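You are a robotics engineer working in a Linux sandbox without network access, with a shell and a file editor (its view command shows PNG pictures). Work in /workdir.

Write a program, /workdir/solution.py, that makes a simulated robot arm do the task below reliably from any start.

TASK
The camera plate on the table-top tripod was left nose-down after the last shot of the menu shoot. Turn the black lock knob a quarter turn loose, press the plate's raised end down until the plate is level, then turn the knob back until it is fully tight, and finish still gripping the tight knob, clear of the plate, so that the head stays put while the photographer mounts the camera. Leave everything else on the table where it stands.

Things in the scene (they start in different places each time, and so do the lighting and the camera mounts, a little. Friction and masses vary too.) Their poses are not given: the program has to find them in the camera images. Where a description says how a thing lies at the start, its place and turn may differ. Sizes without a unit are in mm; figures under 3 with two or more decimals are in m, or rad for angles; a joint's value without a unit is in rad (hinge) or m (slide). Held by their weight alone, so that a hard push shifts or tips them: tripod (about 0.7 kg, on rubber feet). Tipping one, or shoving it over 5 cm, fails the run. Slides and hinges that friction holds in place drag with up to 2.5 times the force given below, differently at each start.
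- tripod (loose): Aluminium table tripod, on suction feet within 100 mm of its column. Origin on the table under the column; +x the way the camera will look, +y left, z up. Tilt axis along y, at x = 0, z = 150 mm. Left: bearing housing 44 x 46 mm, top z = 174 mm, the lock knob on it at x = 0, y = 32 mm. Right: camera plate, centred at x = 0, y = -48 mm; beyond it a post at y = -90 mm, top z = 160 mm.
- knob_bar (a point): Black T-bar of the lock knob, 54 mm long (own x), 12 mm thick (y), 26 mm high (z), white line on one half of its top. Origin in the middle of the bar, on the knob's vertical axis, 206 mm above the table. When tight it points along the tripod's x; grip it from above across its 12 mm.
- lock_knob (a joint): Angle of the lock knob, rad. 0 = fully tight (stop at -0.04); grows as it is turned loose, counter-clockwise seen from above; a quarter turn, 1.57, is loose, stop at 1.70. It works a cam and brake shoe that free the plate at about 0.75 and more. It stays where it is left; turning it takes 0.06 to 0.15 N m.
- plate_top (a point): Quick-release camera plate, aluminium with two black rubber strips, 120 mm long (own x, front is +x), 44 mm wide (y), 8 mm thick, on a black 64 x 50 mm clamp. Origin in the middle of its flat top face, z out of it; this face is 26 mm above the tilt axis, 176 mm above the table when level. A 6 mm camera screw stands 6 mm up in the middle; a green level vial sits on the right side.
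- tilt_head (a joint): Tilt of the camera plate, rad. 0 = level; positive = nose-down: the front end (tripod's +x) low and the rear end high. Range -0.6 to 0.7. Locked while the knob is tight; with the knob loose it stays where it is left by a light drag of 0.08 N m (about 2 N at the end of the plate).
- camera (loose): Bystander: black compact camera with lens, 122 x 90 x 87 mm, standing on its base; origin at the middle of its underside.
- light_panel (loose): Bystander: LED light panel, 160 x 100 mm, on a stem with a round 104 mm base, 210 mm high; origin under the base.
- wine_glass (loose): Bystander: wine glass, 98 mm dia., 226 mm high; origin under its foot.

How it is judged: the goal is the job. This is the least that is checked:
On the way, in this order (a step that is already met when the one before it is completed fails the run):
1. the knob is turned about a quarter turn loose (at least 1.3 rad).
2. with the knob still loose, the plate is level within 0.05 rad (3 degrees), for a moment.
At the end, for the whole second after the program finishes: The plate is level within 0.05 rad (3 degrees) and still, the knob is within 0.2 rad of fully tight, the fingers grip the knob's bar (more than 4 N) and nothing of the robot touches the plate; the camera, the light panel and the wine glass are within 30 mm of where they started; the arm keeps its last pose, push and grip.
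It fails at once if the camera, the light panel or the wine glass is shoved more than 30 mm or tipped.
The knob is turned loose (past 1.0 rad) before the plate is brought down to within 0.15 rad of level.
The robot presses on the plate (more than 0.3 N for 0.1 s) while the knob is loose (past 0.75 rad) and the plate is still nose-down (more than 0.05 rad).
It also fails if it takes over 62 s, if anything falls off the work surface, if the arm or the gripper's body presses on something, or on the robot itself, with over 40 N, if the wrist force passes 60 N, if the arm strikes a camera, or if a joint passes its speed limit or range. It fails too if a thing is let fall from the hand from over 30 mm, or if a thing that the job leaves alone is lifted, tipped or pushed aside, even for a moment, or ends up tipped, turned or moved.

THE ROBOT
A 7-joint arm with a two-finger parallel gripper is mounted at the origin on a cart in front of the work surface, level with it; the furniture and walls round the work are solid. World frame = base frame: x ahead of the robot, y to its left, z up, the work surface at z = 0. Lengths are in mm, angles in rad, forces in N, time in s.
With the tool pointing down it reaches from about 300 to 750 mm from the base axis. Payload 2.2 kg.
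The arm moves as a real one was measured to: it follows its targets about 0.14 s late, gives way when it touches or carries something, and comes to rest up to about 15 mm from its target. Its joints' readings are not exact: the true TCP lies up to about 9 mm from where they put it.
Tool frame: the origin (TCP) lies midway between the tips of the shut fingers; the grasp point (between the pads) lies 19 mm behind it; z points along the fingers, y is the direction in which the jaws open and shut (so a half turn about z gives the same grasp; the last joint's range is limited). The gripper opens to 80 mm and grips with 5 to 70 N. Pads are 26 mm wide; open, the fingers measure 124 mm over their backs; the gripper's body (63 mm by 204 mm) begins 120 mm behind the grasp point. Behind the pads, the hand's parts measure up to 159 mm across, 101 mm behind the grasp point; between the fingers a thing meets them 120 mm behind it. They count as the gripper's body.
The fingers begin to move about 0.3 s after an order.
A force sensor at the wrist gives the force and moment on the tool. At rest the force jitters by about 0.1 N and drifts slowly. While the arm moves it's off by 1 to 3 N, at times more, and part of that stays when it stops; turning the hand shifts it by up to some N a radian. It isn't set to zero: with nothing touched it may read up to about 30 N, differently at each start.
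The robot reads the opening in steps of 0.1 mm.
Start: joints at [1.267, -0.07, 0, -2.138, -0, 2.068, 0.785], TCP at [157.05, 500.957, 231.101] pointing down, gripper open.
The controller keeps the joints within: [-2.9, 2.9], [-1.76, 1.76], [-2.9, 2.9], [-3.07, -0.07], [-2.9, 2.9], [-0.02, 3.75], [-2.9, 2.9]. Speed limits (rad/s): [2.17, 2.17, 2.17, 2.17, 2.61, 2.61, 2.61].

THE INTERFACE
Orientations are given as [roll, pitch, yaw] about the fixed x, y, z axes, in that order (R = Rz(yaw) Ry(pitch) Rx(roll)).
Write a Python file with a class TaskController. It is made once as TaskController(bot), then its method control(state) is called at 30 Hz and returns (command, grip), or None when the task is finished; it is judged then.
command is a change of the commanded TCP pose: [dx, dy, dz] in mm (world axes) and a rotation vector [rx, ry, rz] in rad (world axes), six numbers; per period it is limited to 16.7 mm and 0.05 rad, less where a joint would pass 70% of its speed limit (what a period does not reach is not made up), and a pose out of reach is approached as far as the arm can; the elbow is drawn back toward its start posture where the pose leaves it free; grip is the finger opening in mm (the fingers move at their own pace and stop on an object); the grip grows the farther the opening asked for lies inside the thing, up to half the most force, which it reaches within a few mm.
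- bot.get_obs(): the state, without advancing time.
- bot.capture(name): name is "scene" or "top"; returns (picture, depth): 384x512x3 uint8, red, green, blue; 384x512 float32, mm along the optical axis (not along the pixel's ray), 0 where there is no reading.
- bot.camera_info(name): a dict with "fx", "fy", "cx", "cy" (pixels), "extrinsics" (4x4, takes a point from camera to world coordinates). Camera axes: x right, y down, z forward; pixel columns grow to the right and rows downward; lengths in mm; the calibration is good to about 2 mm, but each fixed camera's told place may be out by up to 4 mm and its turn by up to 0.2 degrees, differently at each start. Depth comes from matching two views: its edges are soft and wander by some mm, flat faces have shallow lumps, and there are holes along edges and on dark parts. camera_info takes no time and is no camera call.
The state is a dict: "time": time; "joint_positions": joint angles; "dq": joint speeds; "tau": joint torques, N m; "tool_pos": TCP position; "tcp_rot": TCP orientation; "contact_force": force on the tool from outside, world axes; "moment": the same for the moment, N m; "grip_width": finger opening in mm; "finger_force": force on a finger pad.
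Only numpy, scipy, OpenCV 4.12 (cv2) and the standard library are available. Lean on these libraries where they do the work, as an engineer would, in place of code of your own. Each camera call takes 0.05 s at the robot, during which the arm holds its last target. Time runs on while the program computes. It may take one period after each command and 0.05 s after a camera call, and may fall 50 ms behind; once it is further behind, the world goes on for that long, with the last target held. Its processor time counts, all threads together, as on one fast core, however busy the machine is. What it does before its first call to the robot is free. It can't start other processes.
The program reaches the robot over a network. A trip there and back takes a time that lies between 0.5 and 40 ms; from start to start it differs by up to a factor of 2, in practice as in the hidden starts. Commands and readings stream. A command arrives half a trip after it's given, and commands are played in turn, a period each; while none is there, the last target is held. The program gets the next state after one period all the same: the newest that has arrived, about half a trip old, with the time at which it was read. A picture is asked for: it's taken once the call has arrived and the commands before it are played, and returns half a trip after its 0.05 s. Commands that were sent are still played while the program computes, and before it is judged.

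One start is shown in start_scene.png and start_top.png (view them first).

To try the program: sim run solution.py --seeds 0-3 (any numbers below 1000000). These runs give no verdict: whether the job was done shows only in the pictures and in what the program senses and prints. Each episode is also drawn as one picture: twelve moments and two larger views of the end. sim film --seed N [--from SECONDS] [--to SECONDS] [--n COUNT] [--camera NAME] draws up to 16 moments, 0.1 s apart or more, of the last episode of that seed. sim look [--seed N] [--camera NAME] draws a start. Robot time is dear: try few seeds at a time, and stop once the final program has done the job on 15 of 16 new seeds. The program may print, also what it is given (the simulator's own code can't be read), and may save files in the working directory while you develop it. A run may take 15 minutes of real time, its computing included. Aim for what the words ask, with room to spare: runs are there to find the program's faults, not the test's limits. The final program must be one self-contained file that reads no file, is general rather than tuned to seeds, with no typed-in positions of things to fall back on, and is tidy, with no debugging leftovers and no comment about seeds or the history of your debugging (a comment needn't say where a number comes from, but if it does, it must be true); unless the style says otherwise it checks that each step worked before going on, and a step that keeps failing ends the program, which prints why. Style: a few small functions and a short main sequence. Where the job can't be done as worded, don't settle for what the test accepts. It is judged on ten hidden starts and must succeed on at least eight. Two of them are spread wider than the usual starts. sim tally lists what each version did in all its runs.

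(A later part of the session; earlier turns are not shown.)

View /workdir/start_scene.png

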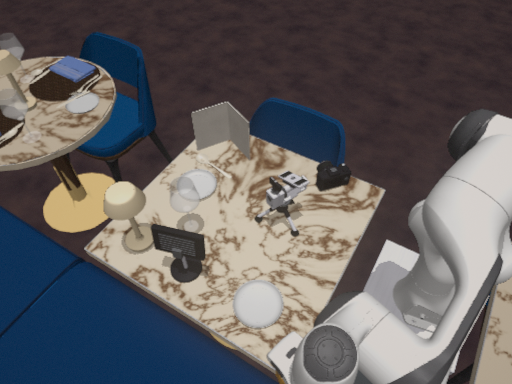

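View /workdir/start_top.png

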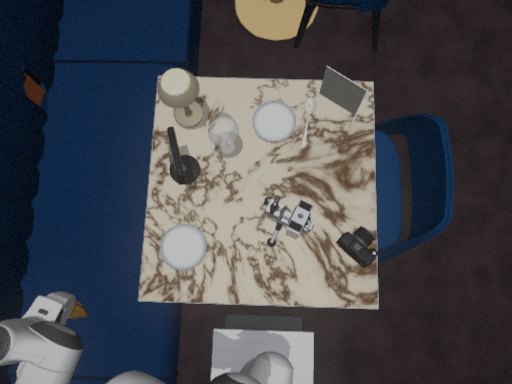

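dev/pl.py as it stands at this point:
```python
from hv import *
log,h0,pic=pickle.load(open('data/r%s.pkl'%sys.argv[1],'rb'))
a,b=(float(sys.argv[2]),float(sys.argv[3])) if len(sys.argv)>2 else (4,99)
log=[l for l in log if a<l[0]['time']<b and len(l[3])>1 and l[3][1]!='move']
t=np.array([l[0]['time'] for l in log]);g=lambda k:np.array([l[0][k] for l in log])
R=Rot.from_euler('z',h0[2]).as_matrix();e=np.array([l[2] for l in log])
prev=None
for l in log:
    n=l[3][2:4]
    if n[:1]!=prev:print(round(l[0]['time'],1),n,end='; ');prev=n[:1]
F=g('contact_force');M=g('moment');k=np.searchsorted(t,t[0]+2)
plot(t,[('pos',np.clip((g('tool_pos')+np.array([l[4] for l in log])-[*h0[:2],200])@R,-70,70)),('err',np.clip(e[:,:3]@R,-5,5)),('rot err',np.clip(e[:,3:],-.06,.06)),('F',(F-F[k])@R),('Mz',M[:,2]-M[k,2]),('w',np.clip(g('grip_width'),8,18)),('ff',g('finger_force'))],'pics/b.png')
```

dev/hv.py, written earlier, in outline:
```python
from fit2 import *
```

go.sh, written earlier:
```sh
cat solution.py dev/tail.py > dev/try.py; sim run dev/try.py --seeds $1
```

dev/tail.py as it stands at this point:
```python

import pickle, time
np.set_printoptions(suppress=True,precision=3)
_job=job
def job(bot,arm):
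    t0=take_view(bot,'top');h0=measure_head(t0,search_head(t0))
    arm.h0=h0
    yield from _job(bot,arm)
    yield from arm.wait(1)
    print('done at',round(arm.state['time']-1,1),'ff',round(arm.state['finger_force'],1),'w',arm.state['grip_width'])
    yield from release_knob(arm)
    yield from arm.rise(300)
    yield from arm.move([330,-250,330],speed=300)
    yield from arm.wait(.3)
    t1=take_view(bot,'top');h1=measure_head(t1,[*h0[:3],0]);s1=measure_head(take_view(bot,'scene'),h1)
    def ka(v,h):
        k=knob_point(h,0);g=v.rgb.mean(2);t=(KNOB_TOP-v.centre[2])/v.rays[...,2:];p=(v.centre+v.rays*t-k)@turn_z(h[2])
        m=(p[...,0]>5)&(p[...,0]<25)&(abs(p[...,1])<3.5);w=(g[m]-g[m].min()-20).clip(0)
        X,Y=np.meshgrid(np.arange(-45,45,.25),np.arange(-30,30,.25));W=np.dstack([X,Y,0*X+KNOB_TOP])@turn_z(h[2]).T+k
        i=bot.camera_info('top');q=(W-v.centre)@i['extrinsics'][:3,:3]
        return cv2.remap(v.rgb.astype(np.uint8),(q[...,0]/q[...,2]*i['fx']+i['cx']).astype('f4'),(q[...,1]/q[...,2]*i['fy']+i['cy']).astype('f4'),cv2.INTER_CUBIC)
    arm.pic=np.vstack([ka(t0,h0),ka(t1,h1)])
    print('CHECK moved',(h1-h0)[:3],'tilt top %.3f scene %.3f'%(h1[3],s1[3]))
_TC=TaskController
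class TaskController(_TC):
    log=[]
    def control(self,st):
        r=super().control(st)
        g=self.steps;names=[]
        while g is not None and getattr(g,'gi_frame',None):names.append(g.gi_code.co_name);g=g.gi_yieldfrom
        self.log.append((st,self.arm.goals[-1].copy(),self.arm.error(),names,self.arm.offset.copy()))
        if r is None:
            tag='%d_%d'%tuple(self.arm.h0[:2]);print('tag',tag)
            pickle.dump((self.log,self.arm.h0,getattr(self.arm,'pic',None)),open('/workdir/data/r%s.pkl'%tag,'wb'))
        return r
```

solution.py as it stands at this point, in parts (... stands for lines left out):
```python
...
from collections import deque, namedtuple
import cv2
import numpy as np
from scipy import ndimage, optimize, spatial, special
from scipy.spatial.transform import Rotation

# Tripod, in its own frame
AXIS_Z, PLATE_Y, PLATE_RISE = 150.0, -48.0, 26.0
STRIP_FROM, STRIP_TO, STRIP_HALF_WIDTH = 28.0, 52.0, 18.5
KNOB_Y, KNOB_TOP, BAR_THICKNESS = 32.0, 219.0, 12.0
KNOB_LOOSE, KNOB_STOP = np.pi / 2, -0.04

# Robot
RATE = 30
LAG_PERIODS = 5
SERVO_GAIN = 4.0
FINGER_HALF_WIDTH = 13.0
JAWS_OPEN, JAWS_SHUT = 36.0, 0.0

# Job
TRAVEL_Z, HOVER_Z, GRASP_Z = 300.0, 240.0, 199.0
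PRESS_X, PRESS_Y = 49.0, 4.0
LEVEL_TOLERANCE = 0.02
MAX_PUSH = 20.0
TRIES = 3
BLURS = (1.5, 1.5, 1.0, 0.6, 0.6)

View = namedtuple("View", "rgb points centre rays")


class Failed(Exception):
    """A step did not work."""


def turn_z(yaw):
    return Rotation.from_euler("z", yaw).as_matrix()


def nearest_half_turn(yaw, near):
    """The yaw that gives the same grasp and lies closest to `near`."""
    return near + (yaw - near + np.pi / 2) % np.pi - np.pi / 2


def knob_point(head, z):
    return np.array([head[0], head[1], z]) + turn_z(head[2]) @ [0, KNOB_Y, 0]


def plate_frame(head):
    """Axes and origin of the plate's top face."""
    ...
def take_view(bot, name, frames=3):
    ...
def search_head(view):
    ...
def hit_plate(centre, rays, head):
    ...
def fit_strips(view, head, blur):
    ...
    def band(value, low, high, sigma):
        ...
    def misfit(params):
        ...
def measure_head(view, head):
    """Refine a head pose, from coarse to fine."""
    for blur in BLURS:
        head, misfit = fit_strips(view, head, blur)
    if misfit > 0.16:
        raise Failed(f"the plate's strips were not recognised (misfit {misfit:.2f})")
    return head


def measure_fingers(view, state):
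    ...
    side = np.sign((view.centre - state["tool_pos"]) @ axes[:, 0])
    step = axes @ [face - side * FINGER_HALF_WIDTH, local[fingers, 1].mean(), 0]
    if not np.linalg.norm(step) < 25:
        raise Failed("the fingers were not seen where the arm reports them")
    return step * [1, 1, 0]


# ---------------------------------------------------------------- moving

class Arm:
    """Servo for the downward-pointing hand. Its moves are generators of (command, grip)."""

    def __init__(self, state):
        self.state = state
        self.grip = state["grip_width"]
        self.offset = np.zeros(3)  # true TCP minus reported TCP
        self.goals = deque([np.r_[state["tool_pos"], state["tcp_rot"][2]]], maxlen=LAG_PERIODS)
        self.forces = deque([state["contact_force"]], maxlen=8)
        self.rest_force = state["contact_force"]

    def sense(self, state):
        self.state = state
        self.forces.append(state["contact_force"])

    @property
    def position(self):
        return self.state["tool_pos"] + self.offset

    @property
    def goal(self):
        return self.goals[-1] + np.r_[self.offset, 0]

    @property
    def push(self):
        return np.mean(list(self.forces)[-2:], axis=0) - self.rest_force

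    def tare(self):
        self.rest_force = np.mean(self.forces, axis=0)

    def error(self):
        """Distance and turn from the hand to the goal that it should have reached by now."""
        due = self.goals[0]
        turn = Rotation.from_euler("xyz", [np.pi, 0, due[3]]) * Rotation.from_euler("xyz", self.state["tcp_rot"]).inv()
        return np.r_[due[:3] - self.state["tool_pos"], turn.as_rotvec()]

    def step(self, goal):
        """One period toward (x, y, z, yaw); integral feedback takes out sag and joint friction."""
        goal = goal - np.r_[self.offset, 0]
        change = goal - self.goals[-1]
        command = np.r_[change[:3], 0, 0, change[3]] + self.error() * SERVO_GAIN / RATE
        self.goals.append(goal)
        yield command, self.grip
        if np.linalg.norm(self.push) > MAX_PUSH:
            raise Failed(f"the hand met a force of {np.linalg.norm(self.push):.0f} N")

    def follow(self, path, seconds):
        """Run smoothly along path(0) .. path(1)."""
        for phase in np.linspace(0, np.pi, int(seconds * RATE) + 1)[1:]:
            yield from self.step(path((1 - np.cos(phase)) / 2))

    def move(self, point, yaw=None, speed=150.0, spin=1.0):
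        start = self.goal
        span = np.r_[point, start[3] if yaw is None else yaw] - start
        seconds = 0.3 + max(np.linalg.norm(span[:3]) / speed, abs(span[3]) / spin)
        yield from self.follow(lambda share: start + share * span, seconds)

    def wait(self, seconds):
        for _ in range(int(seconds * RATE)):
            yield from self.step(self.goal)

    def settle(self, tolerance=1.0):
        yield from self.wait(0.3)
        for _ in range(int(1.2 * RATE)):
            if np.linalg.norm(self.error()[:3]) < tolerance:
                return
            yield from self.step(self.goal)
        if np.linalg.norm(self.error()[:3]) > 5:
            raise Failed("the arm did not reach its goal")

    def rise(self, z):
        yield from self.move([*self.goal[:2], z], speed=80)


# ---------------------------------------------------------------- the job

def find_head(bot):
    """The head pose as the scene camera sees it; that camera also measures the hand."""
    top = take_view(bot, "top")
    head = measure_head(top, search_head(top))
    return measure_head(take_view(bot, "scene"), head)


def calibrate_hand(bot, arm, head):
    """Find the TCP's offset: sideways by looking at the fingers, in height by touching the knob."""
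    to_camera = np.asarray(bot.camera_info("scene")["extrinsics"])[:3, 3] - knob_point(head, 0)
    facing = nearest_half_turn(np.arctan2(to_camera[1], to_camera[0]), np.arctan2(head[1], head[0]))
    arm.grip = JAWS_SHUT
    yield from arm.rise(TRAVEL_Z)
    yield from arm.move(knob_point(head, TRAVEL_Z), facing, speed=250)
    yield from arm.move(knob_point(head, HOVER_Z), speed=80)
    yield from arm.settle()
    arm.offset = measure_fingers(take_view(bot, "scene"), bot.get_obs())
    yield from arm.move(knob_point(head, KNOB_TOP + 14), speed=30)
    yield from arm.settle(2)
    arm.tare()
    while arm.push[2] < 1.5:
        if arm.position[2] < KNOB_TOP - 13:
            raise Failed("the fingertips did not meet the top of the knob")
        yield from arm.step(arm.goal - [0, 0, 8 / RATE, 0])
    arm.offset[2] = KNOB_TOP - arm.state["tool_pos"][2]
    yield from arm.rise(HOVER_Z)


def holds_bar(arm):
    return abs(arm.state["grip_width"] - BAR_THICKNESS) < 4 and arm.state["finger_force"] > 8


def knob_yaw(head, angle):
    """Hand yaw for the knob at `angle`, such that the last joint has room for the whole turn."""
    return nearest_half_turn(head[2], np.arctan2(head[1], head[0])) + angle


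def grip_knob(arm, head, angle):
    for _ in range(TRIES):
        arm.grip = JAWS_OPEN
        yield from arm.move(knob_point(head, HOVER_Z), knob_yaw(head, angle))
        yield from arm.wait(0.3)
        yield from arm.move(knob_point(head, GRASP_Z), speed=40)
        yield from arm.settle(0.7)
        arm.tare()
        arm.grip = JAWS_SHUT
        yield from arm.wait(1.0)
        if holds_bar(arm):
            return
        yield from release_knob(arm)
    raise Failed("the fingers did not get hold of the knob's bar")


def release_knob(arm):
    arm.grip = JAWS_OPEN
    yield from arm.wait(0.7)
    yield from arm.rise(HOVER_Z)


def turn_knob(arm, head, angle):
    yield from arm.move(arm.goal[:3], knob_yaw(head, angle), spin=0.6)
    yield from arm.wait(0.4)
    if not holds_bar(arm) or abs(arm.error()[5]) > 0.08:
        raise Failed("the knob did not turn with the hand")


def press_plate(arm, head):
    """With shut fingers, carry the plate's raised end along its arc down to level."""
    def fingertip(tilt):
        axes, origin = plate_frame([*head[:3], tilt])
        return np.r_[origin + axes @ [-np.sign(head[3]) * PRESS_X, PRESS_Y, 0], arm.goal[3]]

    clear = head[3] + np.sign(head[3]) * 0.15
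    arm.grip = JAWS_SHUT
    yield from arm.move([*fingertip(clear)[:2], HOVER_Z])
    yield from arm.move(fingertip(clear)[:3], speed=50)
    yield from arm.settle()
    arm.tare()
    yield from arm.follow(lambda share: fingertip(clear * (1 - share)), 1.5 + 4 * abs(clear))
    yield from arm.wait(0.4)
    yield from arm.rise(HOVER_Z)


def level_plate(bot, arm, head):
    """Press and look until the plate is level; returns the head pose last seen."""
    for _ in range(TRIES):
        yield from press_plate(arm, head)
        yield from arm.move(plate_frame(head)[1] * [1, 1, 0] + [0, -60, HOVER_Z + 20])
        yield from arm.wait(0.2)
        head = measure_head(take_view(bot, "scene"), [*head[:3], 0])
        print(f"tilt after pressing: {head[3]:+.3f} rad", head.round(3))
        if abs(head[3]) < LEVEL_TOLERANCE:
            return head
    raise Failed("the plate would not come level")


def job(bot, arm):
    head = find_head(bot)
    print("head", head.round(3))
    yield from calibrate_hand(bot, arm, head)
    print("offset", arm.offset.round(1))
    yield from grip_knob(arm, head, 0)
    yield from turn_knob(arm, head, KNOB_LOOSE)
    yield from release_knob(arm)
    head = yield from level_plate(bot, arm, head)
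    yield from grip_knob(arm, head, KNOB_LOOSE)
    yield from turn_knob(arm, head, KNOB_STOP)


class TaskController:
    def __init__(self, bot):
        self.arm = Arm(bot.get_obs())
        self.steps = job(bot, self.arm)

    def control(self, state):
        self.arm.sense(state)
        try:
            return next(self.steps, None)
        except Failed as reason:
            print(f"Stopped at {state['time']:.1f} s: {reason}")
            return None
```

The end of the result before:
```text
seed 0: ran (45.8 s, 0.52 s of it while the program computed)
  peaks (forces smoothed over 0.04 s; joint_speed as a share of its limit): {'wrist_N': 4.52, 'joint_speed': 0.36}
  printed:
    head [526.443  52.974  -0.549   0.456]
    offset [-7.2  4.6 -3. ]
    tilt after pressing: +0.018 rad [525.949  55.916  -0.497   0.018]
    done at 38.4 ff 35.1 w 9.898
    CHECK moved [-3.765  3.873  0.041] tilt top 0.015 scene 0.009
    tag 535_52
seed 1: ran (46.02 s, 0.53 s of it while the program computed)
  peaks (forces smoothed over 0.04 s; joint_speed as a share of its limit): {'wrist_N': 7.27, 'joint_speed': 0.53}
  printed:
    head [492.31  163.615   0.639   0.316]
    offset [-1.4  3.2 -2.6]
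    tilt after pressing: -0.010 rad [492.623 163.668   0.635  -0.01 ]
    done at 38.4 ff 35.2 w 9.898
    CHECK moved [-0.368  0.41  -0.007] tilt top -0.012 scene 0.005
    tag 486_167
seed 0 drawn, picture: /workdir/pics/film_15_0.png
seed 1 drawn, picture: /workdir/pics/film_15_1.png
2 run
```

```bash
cd /workdir; python3 dev/pl.py 535_52 8; cp pics/b.png pics/a.png; echo; python3 dev/pl.py 486_167 8; python3 -c "
import pickle,glob,cv2,numpy as np
cv2.imwrite('pics/k.png',np.hstack([pickle.load(open(f,'rb'))[2] for f in sorted(glob.glob('data/r*.pkl'))])[...,::-1])"
```

View /workdir/pics/a.png

View /workdir/pics/b.png

View /workdir/pics/k.png

View /workdir/pics/film_15_0.png

```text
Traceback (most recent call last):
  File "/workdir/dev/pl.py", line 3, in <module>
    a,b=(float(sys.argv[2]),float(sys.argv[3])) if len(sys.argv)>2 else (4,99)
                                  ~~~~~~~~^^^
IndexError: list index out of range
Traceback (most recent call last):
  File "/workdir/dev/pl.py", line 3, in <module>
    a,b=(float(sys.argv[2]),float(sys.argv[3])) if len(sys.argv)>2 else (4,99)
                                  ~~~~~~~~^^^
IndexError: list index out of range
```

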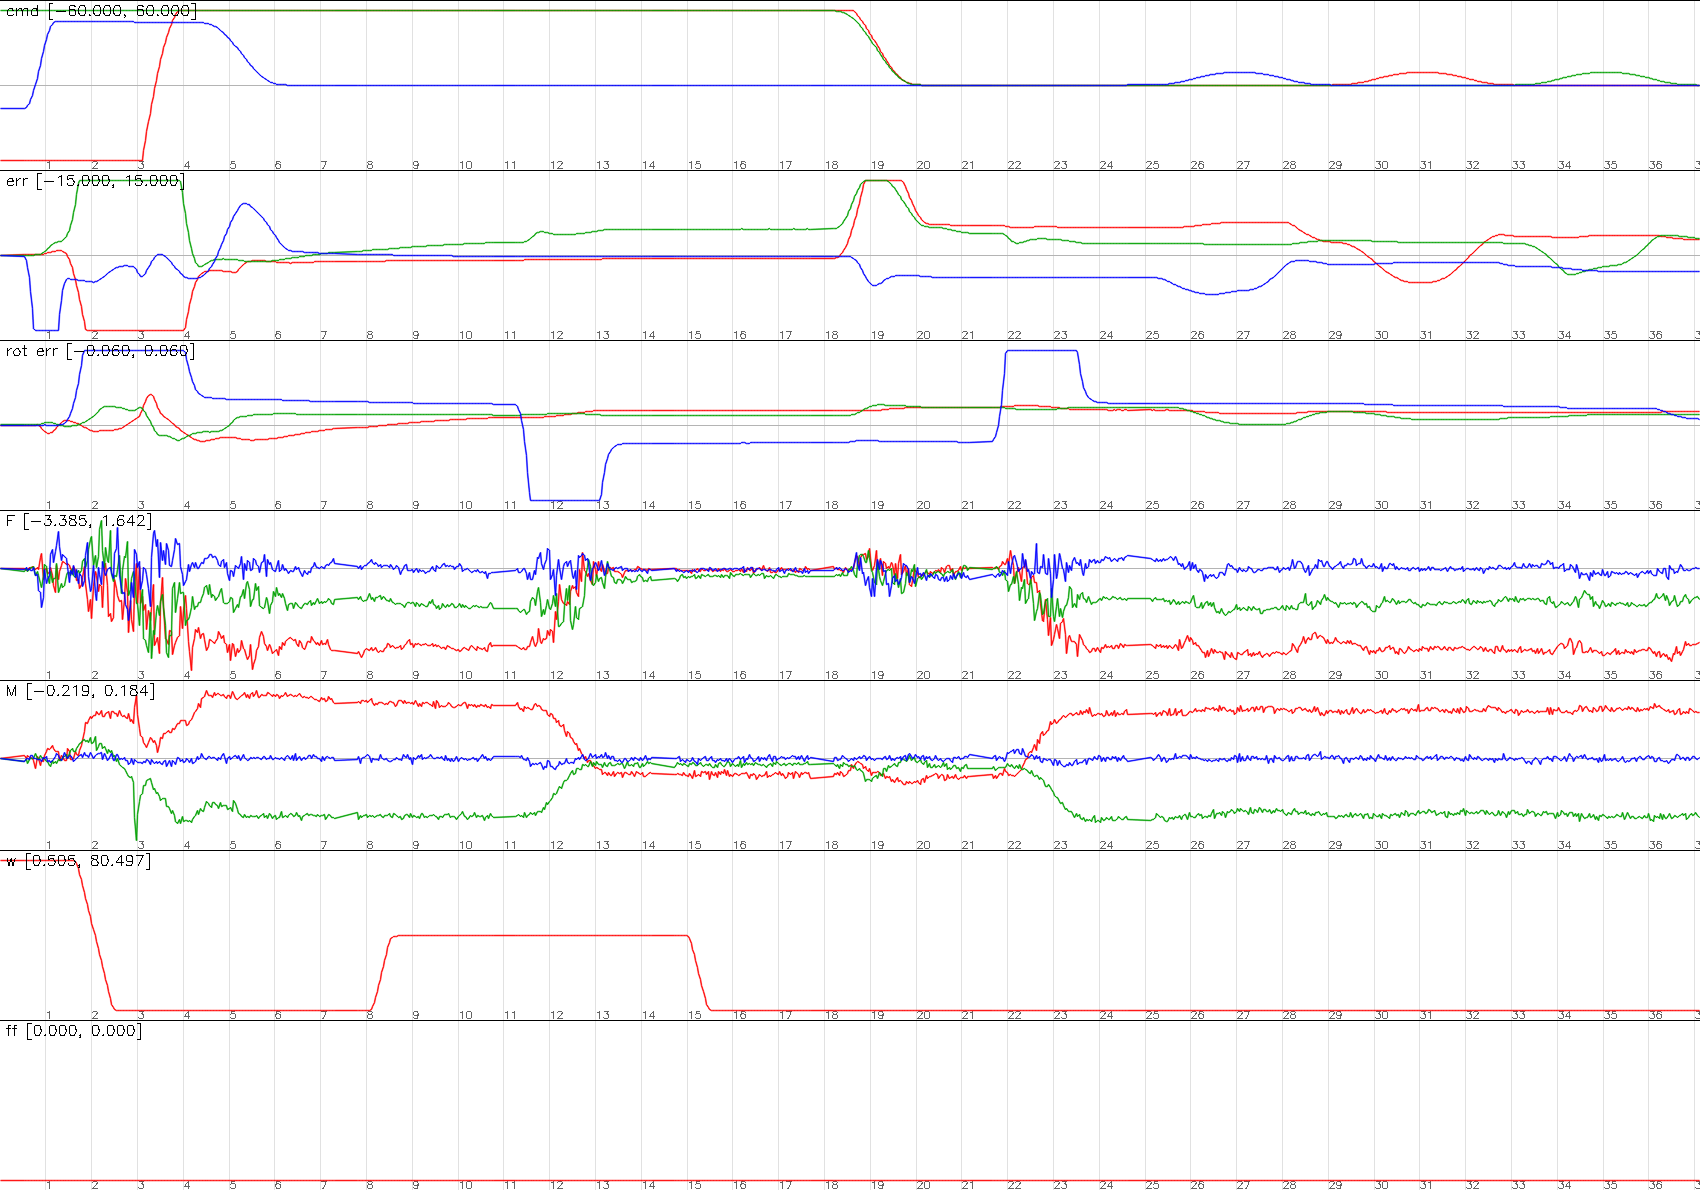

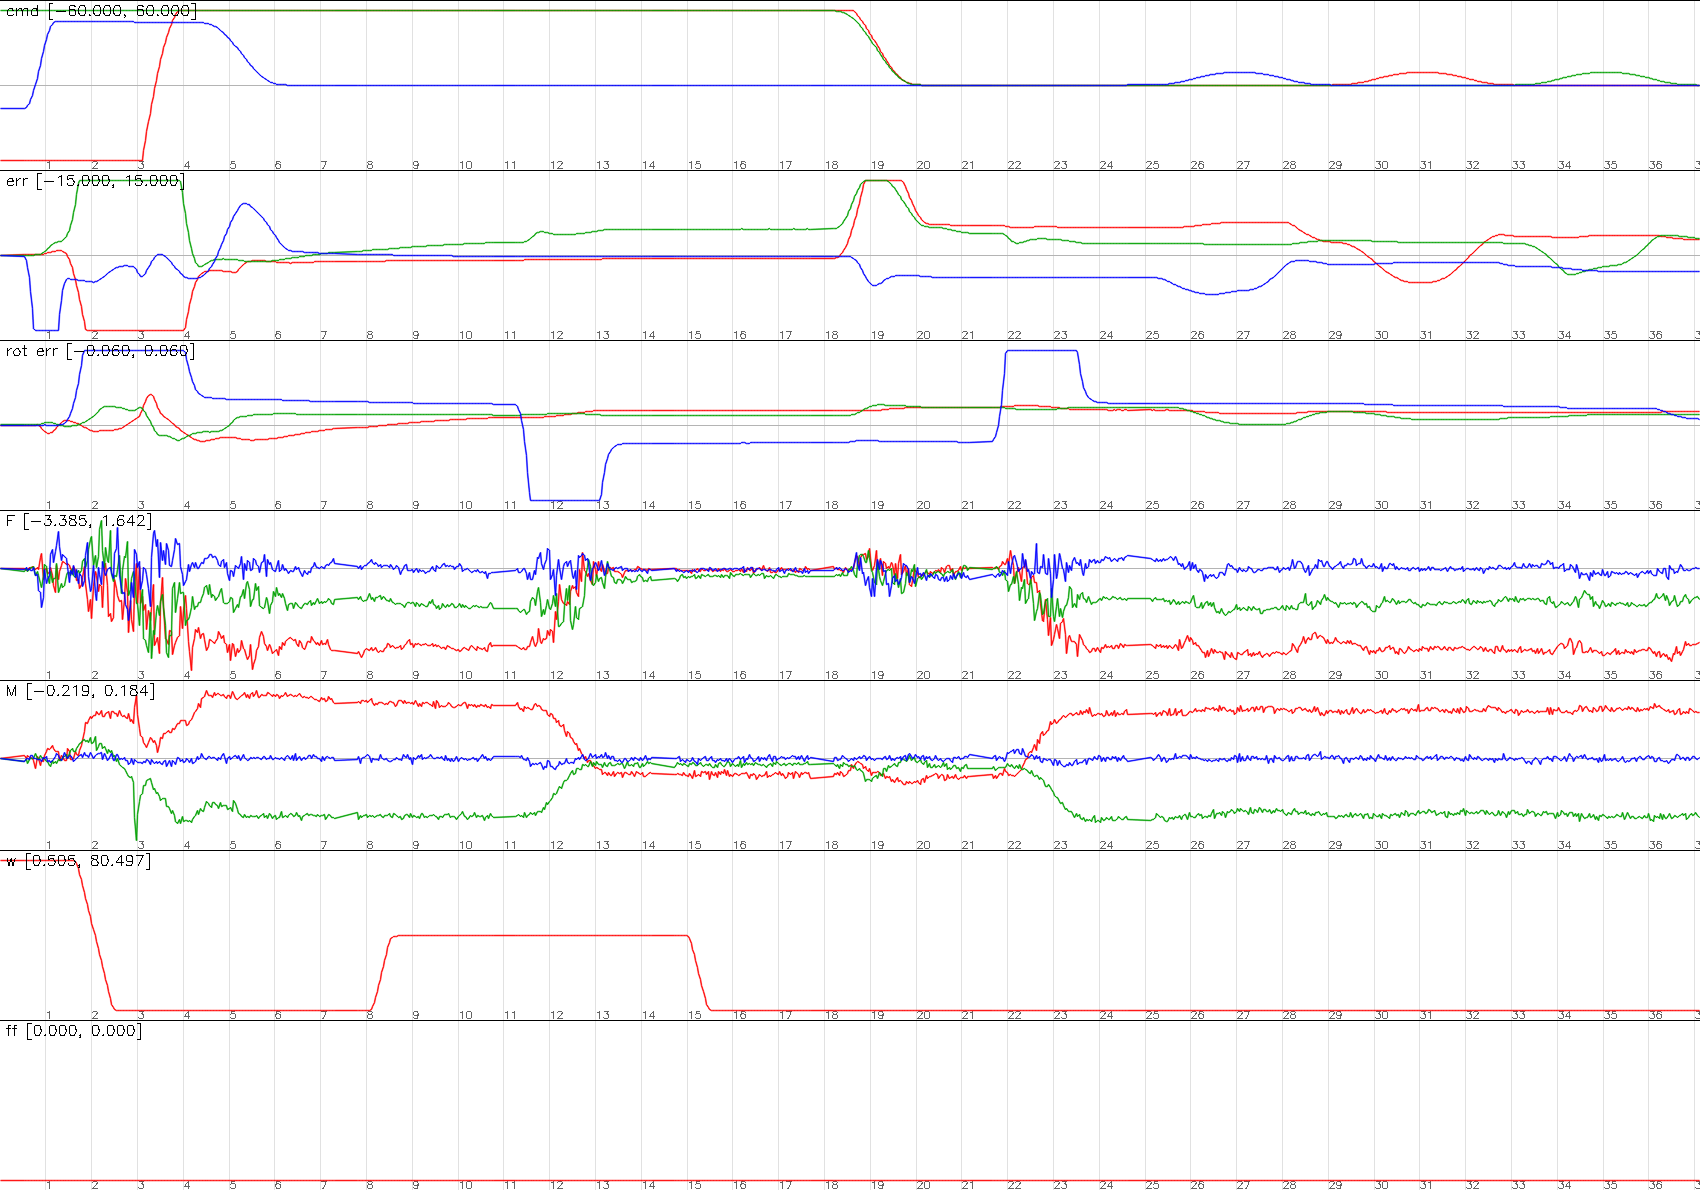

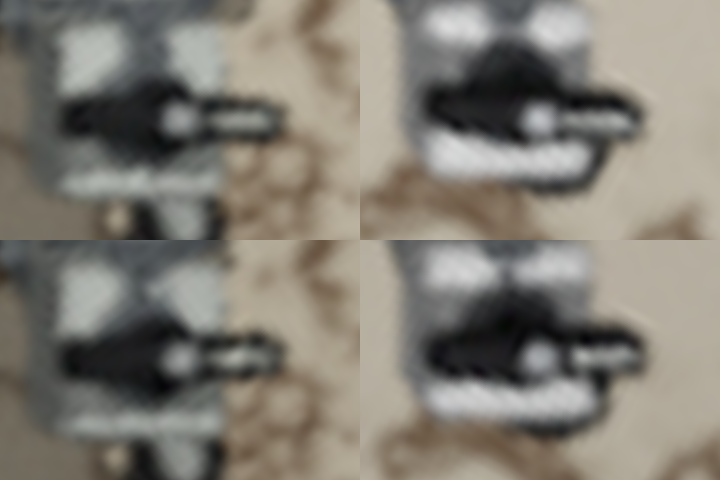

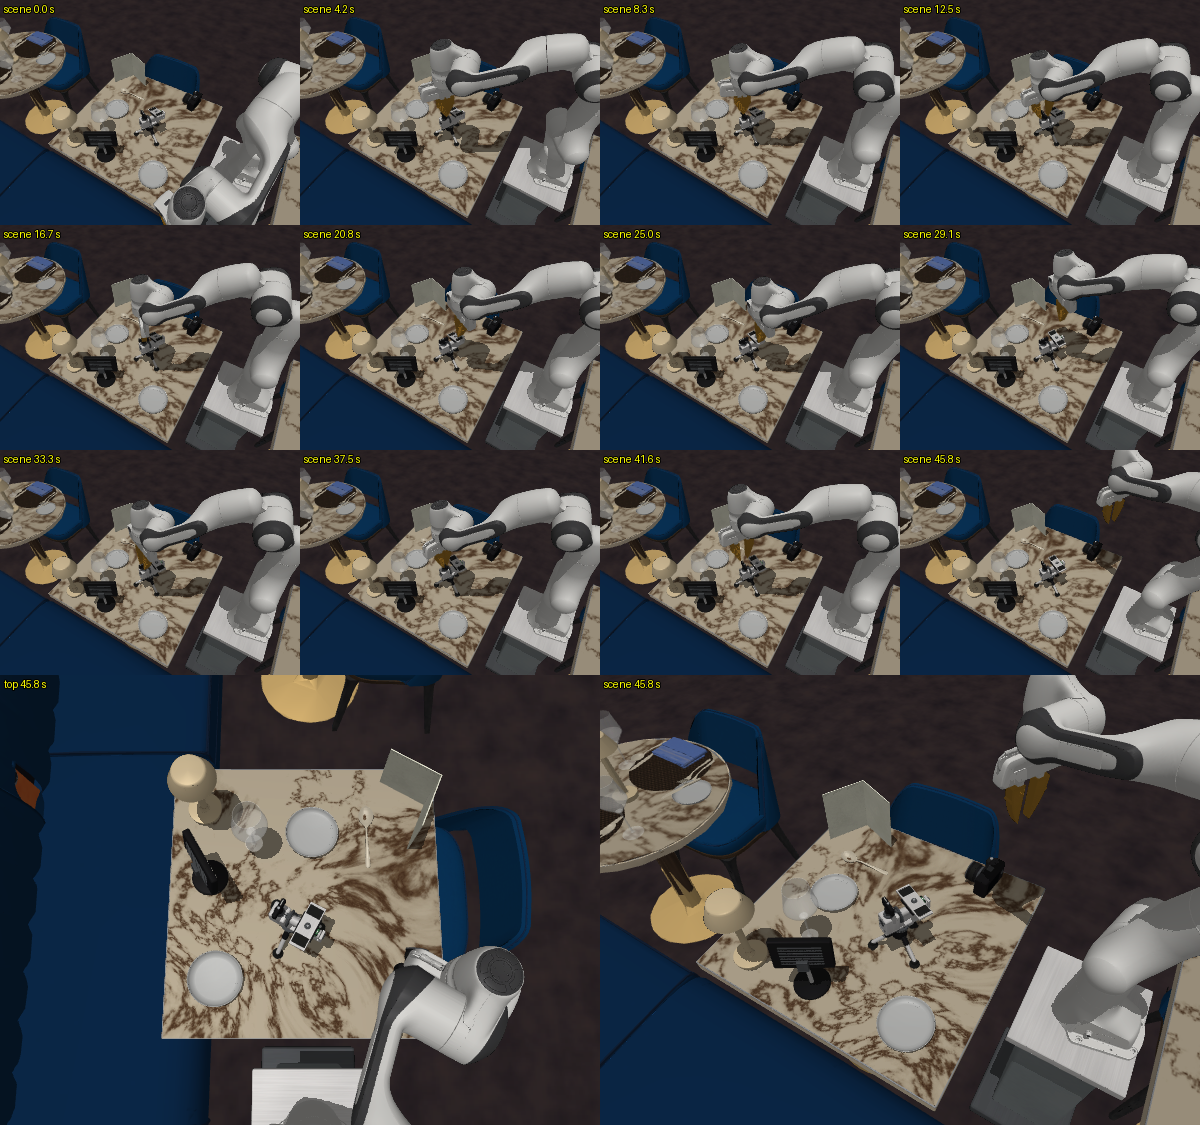

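```bash
cd /workdir; python3 dev/pl.py 535_52 6 40; cp pics/b.png pics/a.png; echo; python3 dev/pl.py 486_167 6 40
```

View /workdir/pics/a.png

View /workdir/pics/b.png

```text
6.0 ['calibrate_hand', 'settle']; 9.8 ['grip_knob', 'move']; 14.6 ['turn_knob', 'move']; 17.9 ['release_knob', 'wait']; 19.4 ['level_plate', 'press_plate']; 29.4 ['grip_knob', 'move']; 35.0 ['turn_knob', 'move']; 38.4 ['step']; 39.4 ['wait', 'step']; 
6.0 ['calibrate_hand', 'settle']; 9.6 ['grip_knob', 'move']; 15.7 ['turn_knob', 'move']; 19.0 ['release_knob', 'wait']; 20.5 ['level_plate', 'press_plate']; 29.6 ['grip_knob', 'move']; 35.1 ['turn_knob', 'move']; 38.4 ['step']; 39.4 ['wait', 'step'];
```

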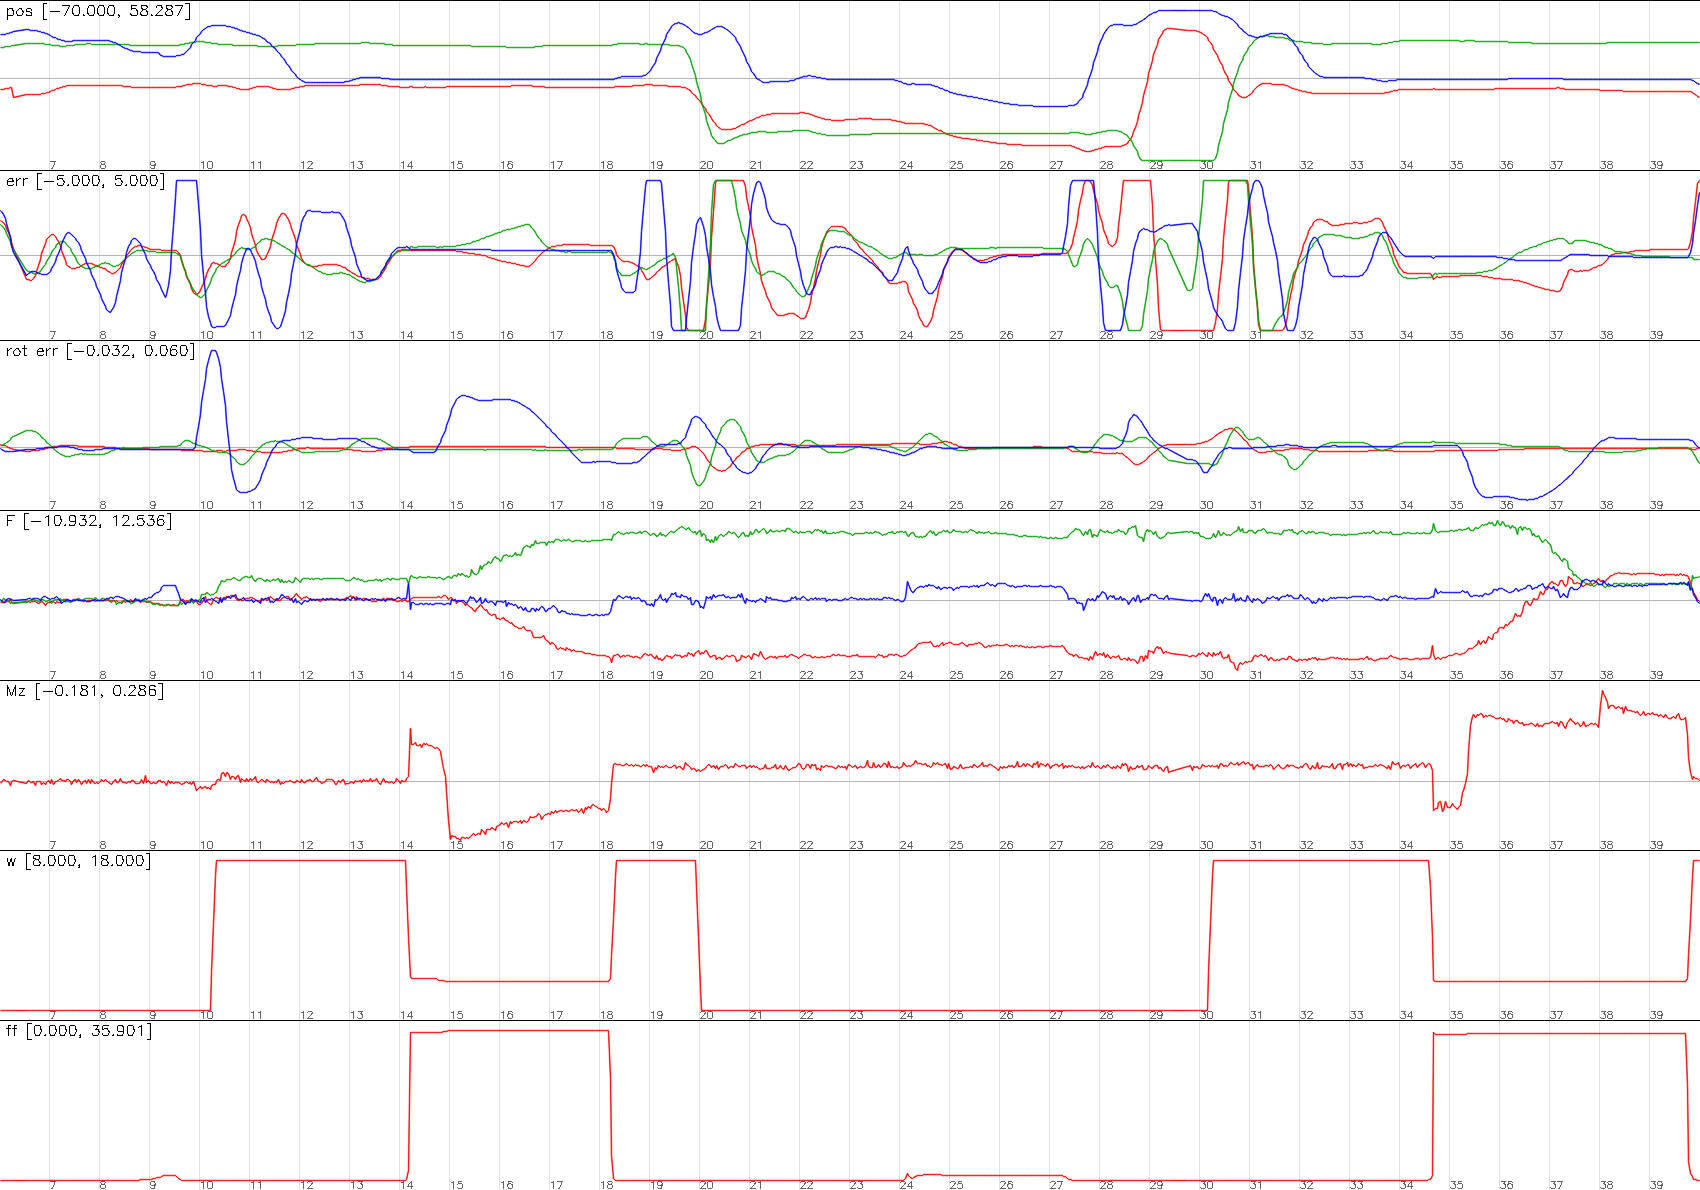

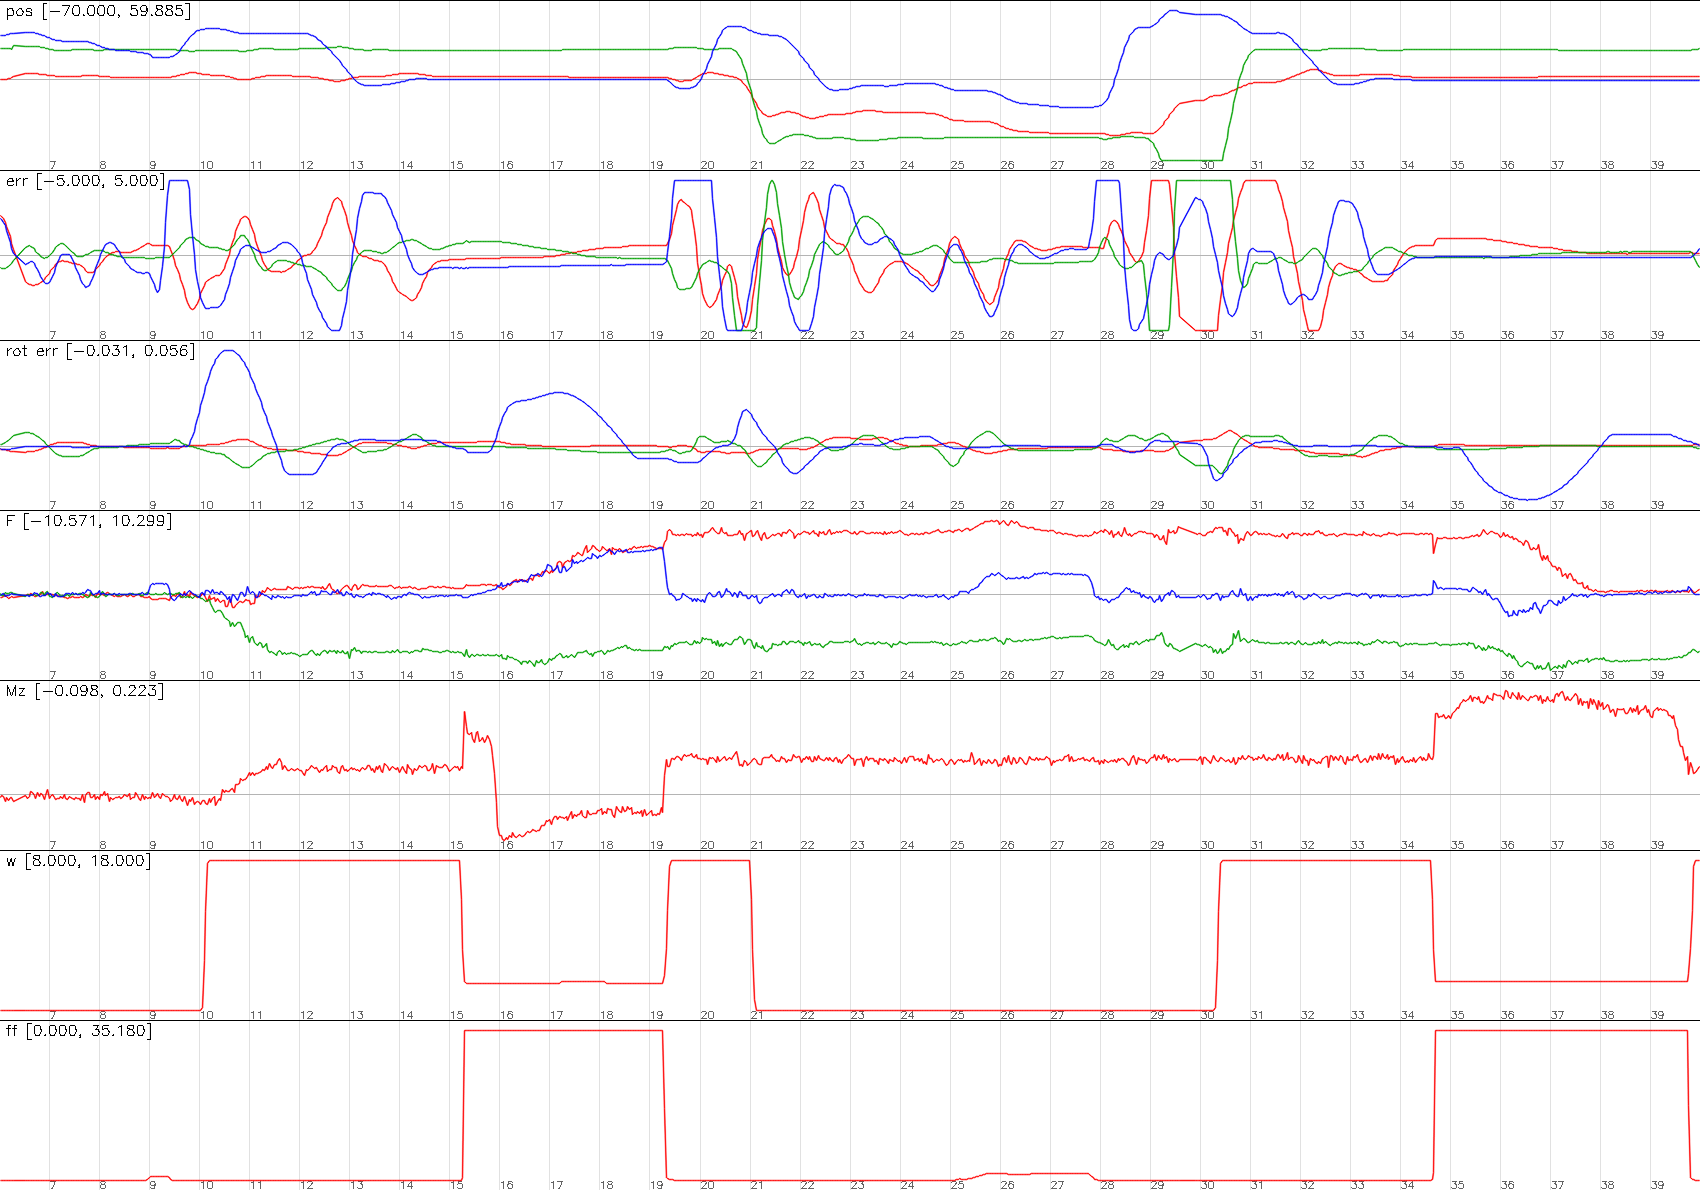

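```bash
cd /workdir; cat > dev/id.py <<'E'
from hv import *
for f in H+sorted(glob.glob('data/r*.pkl')):
    log=pickle.load(open(f,'rb'))[0];g=lambda k:np.array([l[0][k] for l in log])
    m=g('finger_force')<.01;R=Rot.from_euler('xyz',g('tcp_rot')).as_matrix()[m];F=g('contact_force')[m]
    A=np.concatenate([R[:,:2,:2],np.tile(np.eye(2),(len(R),1,1))],2).reshape(-1,4)
    x=np.linalg.lstsq(A,F[:,:2].ravel(),rcond=None)[0];print(f,x,(A@x-F[:,:2].ravel()).std(),F[0])
for f in H:
    log=pickle.load(open(f,'rb'))[0];t=np.array([l[0]['time'] for l in log]);c=np.array([l[1] for l in log]);p=np.array([l[0]['tool_pos'] for l in log])
    v=np.gradient(p,axis=0)*30;a=np.gradient(v,axis=0)*30
    for i in range(3):
        A=np.c_[v[:,i],a[:,i],np.tanh(v[:,i]/3),t*0+1];m=abs(v[:,i])>3
        print(i,np.linalg.lstsq(A[m],(c-p)[m,i],rcond=None)[0])
E
python3 dev/id.py
```

```text
data/h1799213878111.pkl [-3.151  4.352 -2.552  0.159] 0.2630562217517813 [ 0.593 -4.342 -1.897]
data/h1799213878343.pkl [ 8.194 -1.107  0.682 -3.616] 0.28035390444489566 [ 2.399  4.39  -7.339]
data/h1799213879726.pkl [-0.219  1.974 -2.029 -0.841] 0.2969220656450852 [-0.181 -1.525 -6.34 ]
data/r486_167.pkl [-3.188  4.379 -2.562  0.15 ] 0.42955386297955245 [ 0.593 -4.342 -1.897]
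data/r535_52.pkl [ 8.14  -1.014  0.762 -3.567] 0.4284005380521817 [ 2.399  4.39  -7.339]
0 [ 0.172 -0.005  2.009 -0.766]
1 [0.217 0.04  1.134 1.613]
2 [0.185 0.02  2.853 3.439]
0 [ 0.187  0.001  3.63  -1.996]
1 [ 0.195  0.043  1.374 -0.087]
2 [0.196 0.022 1.807 3.535]
0 [ 0.186 -0.002  4.406 -2.161]
1 [ 0.182  0.037  2.371 -2.616]
2 [0.198 0.022 1.524 3.467]
```

```bash
cd /workdir; python3 - <<'E'
s=open('solution.py').read()
a=s.index('# ---------------------------------------------------------------- moving')
s=s[:a]+'''# ---------------------------------------------------------------- moving

class Arm:
    """Servo for the downward-pointing hand. Its moves are generators of (command, grip)."""

    def __init__(self, state):
        self.state = state
        self.grip = state["grip_width"]
        self.offset = np.zeros(3)  # true TCP minus reported TCP
        self.lean = None  # downward force to keep on a gripped thing; None in free motion
        self.goals = deque([np.r_[state["tool_pos"], state["tcp_rot"][2]]], maxlen=LAG_STEPS)
        self.loads = deque(maxlen=8)  # recent vertical force and moment at the wrist
        self.sense(state)
        self.tare()

    def sense(self, state):
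        self.state = state
        self.loads.append((state["contact_force"][2], state["moment"][2]))

    def tare(self):
        self.rest = np.mean(self.loads, axis=0)

    def load(self, samples=2):
        """Vertical force and moment on the hand since the last tare."""
        return np.mean(list(self.loads)[-samples:], axis=0) - self.rest

    @property
    def goal(self):
        return self.goals[-1] + np.r_[self.offset, 0]

    def error(self):
        """Distance and turn from the hand to the goal that it should have reached by now."""
        due = self.goals[0]
        actual = Rotation.from_euler("xyz", self.state["tcp_rot"])
        turn = Rotation.from_euler("xyz", [np.pi, 0, due[3]]) * actual.inv()
        return np.r_[due[:3] - self.state["tool_pos"], turn.as_rotvec()]

    def step(self, goal):
        """One period toward (x, y, z, yaw); integral feedback takes out sag and joint friction."""
        push = self.load()[0]
        if abs(push) > MAX_PUSH:
            raise Failed(f"the hand met a force of {push:.0f} N")
        trim = SERVO_GAIN * self.error()
        if self.lean is not None:
            trim[:5] = 0, 0, LEAN_GAIN * (push - self.lean), 0, 0
        goal = goal - np.r_[self.offset, 0]
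        change = goal - self.goals[-1]
        self.goals.append(goal)
        yield np.r_[change[:3], 0, 0, change[3]] + trim / RATE, self.grip

    def follow(self, path, seconds):
        """Run smoothly along path(0) .. path(1)."""
        for phase in np.linspace(0, np.pi, int(seconds * RATE) + 1)[1:]:
            yield from self.step(path((1 - np.cos(phase)) / 2))

    def move(self, point, yaw=None, speed=120.0, spin=1.0):
        start = self.goal
        span = np.r_[point, start[3] if yaw is None else yaw] - start
        seconds = 0.3 + max(np.linalg.norm(span[:3]) / speed, abs(span[3]) / spin)
        yield from self.follow(lambda share: start + share * span, seconds)

    def rise(self, z):
        yield from self.move([*self.goal[:2], z], speed=80)

    def wait(self, seconds):
        for _ in range(int(seconds * RATE)):
            yield from self.step(self.goal)

    def settle(self, tolerance):
        yield from self.wait(0.4)
        for _ in range(int(1.5 * RATE)):
            if np.linalg.norm(self.error()[:3]) < tolerance:
                return
            yield from self.step(self.goal)
        if np.linalg.norm(self.error()[:3]) > 6:
            raise Failed("the arm did not reach its goal")

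    def creep(self, velocity, until, seconds, complaint):
        """Move at a steady (x, y, z, yaw) velocity until a condition holds."""
        for _ in range(int(seconds * RATE)):
            if until():
                return
            yield from self.step(self.goal + np.array(velocity) / RATE)
        raise Failed(complaint)


# ---------------------------------------------------------------- the job

def find_head(bot):
    """The head pose as the scene camera sees it; that camera also measures the hand."""
    top = take_view(bot, "top")
    head = measure_head(top, search_head(top))
    return measure_head(take_view(bot, "scene"), head)


def hand_yaw(head, yaw):
    """Of the two hand yaws half a turn apart, the one that leaves the last joint room to turn."""
    bearing = np.arctan2(head[1], head[0])
    return bearing + (yaw - bearing + np.pi / 2) % np.pi - np.pi / 2


def calibrate_hand(bot, arm, head):
    """Find the TCP's offset: sideways by looking at the fingers, in height by touching the knob."""
    to_camera = np.asarray(bot.camera_info("scene")["extrinsics"])[:3, 3] - knob_point(head, 0)
    facing = hand_yaw(head, np.arctan2(to_camera[1], to_camera[0]))
    arm.grip = JAWS_SHUT
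    yield from arm.rise(TRAVEL_Z)
    yield from arm.move(knob_point(head, TRAVEL_Z), facing, speed=250)
    yield from arm.move(knob_point(head, HOVER_Z), speed=60)
    yield from arm.settle(3)
    arm.offset = measure_fingers(take_view(bot, "scene"), bot.get_obs())
    yield from arm.move(knob_point(head, KNOB_TOP + 14), speed=30)
    yield from arm.settle(3)
    arm.tare()
    yield from arm.creep([0, 0, -8, 0], lambda: arm.load()[0] > TOUCH_FORCE, 3.7,
                         "the fingertips did not meet the top of the knob")
    arm.offset[2] = KNOB_TOP - arm.state["tool_pos"][2]
    yield from arm.rise(HOVER_Z)


def holds_bar(arm):
    return abs(arm.state["grip_width"] - BAR_THICKNESS) < 5 and arm.state["finger_force"] > 10


def grip_knob(arm, head, angle):
    """Grip the bar and lean on it, so that the tripod's feet hold while the knob is turned."""
    for _ in range(TRIES):
        arm.grip = JAWS_OPEN
        yield from arm.move(knob_point(head, HOVER_Z), hand_yaw(head, head[2]) + angle)
        yield from arm.settle(4)
        yield from arm.move(knob_point(head, GRASP_Z), speed=35)
        yield from arm.settle(1)
        arm.tare()
        arm.grip, arm.lean = JAWS_SHUT, 0.0
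        yield from arm.wait(0.9)
        if holds_bar(arm):
            arm.lean = LEAN_FORCE
            yield from arm.wait(0.6)
            return
        yield from release_knob(arm)
    raise Failed("the fingers did not get hold of the knob's bar")


def release_knob(arm):
    arm.grip = JAWS_OPEN
    yield from arm.wait(0.6)
    arm.lean = None
    yield from arm.rise(HOVER_Z)


def turn_knob(arm, by):
    yield from arm.move(arm.goal[:3], arm.goal[3] + by, spin=0.65)
    if not holds_bar(arm) or abs(arm.error()[5]) > 0.1:
        raise Failed("the knob did not turn with the hand")


def loosen_knob(arm, head):
    yield from grip_knob(arm, head, 0)
    yield from turn_knob(arm, KNOB_LOOSE)
    arm.lean = 0.0
    yield from arm.wait(0.6)
    yield from release_knob(arm)


def tighten_knob(arm, head):
    """Turn the knob most of the way back, then slowly until its stop is felt, and keep hold."""
    yield from grip_knob(arm, head, KNOB_LOOSE)
    yield from turn_knob(arm, KNOB_NEARLY_TIGHT - KNOB_LOOSE)
    drag = arm.load(samples=8)[1]
    yield from arm.creep([0, 0, 0, -0.12], lambda: arm.load()[1] > drag + STOP_TORQUE, 3.0,
                         "the knob's stop was not felt")
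    arm.lean = 1.0
    yield from turn_knob(arm, 0.025)  # takes back what the lagging arm was sent past the stop
    yield from arm.wait(0.5)


def press_plate(arm, head):
    """With shut fingers, carry the plate's raised end along its arc down to level."""
    side = np.sign(head[3])

    def fingertip(tilt):
        axes, origin = plate_frame([*head[:3], tilt])
        return np.r_[origin + axes @ [-side * PRESS_X, PRESS_Y, 0], arm.goal[3]]

    clear = head[3] + side * 0.17
    arm.grip = JAWS_SHUT
    yield from arm.move([*fingertip(clear)[:2], HOVER_Z])
    yield from arm.move(fingertip(clear)[:3], speed=40)
    yield from arm.settle(2)
    arm.tare()
    yield from arm.follow(lambda share: fingertip(clear * (1 - share)), 1.5 + 3 * abs(clear))
    yield from arm.settle(1)
    reached = arm.state["tool_pos"][2]
    yield from arm.rise(HOVER_Z)
    return reached


def level_plate(bot, arm, head):
    """Press and look until the plate is level; returns the head pose last seen."""
    for _ in range(TRIES):
        side = np.sign(head[3])
        reached = yield from press_plate(arm, head)
        yield from arm.move([*plate_frame(head)[1][:2] + LOOK_ASIDE, HOVER_Z + 20])
        yield from arm.wait(0.2)
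        head = measure_head(take_view(bot, "scene"), [*head[:3], 0])
        print(f"Tilt after pressing: {head[3]:+.3f} rad")
        if abs(head[3]) < LEVEL_TOLERANCE:
            return head
        # The tilt that is left tells how high the fingertips really were.
        arm.offset[2] = AXIS_Z + PLATE_RISE + side * head[3] * PRESS_X - reached
    raise Failed("the plate would not come level")


def job(bot, arm):
    head = find_head(bot)
    yield from calibrate_hand(bot, arm, head)
    yield from loosen_knob(arm, head)
    head = yield from level_plate(bot, arm, head)
    yield from tighten_knob(arm, head)
    print("Done: the plate is level and the knob is held at its stop")


'''+s[s.index('class TaskController'):]
s=s[:s.index('def nearest_half_turn')]+s[s.index('def knob_point'):]
s=s.replace("KNOB_LOOSE, KNOB_STOP = np.pi / 2, -0.04","KNOB_LOOSE, KNOB_NEARLY_TIGHT = np.pi / 2, 0.08")
s=s.replace("LAG_PERIODS = 5\nSERVO_GAIN = 4.0\n","LAG_STEPS = 7\nSERVO_GAIN = 3.0  # 1/s\nLEAN_GAIN = 3.0  # mm/s per N\n")
s=s.replace("LEVEL_TOLERANCE = 0.02\nMAX_PUSH = 20.0\n","LOOK_ASIDE = (0.0, -60.0)  # from the plate, away from the scene camera\nLEVEL_TOLERANCE = 0.025\nTOUCH_FORCE, LEAN_FORCE, MAX_PUSH = 1.5, 5.0, 18.0  # N\nSTOP_TORQUE = 0.07  # N m above the knob's drag\n")
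s=s.replace("misfit > 0.16","misfit > 0.15")
open('solution.py','w').write(s)
t=open('dev/tail.py').read()
t=t.replace("arm.h0=h0","arm.h0=h0;print('h0',h0)").replace("'w',arm.state['grip_width'])","'w',arm.state['grip_width'],'off',arm.offset)").replace("r=super().control(st)","self.arm.state=st;e=self.arm.error();r=super().control(st)").replace("self.arm.error(),names","e,names")
open('dev/tail.py','w').write(t)
E
sh dev/go.sh 0,2,3,4
```

```text
seed 0: ran (45.23 s, 0.51 s of it while the program computed)
  peaks (forces smoothed over 0.04 s; joint_speed as a share of its limit): {'wrist_N': 9.17, 'joint_speed': 0.34}
  printed:
    h0 [535.033  52.212  -0.532   0.452]
    Tilt after pressing: +0.015 rad
    Done: the plate is level and the knob is held at its stop
    done at 37.9 ff 35.2 w 9.898 off [-4.183  5.682 -2.945]
    CHECK moved [-1.942  1.483  0.017] tilt top 0.012 scene 0.017
    tag 535_52
seed 2: ran (46.13 s, 0.53 s of it while the program computed)
  peaks (forces smoothed over 0.04 s; joint_speed as a share of its limit): {'wrist_N': 8.25, 'joint_speed': 0.37}
  printed:
    h0 [574.781 -74.721  -0.452   0.39 ]
    Tilt after pressing: +0.013 rad
    Done: the plate is level and the knob is held at its stop
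    done at 39.0 ff 35.2 w 9.898 off [-0.584 12.745 -3.115]
    CHECK moved [-1.169  1.049  0.014] tilt top -0.007 scene 0.019
    tag 574_-74
seed 3: ran (46.02 s, 0.49 s of it while the program computed)
  peaks (forces smoothed over 0.04 s; joint_speed as a share of its limit): {'wrist_N': 5.69, 'joint_speed': 0.46}
  printed:
    h0 [ 599.056 -144.371    0.219    0.26 ]
    Tilt after pressing: -0.013 rad
    Done: the plate is level and the knob is held at its stop
    done at 39.1 ff 35.7 w 9.898 off [ 4.211  3.844 -2.955]
    CHECK moved [-0.607  0.178  0.007] tilt top -0.010 scene 0.007
    tag 599_-144
seed 4: ran (45.29 s, 0.56 s of it while the program computed)
  peaks (forces smoothed over 0.04 s; joint_speed as a share of its limit): {'wrist_N': 9.33, 'joint_speed': 0.36}
  printed:
    h0 [552.374 -78.629  -0.791   0.403]
    Tilt after pressing: +0.019 rad
    Done: the plate is level and the knob is held at its stop
    done at 38.3 ff 35.5 w 9.898 off [ 0.835  4.565 -3.141]
    CHECK moved [-0.943  0.975  0.006] tilt top 0.023 scene 0.016
    tag 552_-78
seed 0 drawn, picture: /workdir/pics/film_19_0.png
seed 2 drawn, picture: /workdir/pics/film_19_2.png
seed 3 drawn, picture: /workdir/pics/film_19_3.png
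seed 4 drawn, picture: /workdir/pics/film_19_4.png
4 run
```

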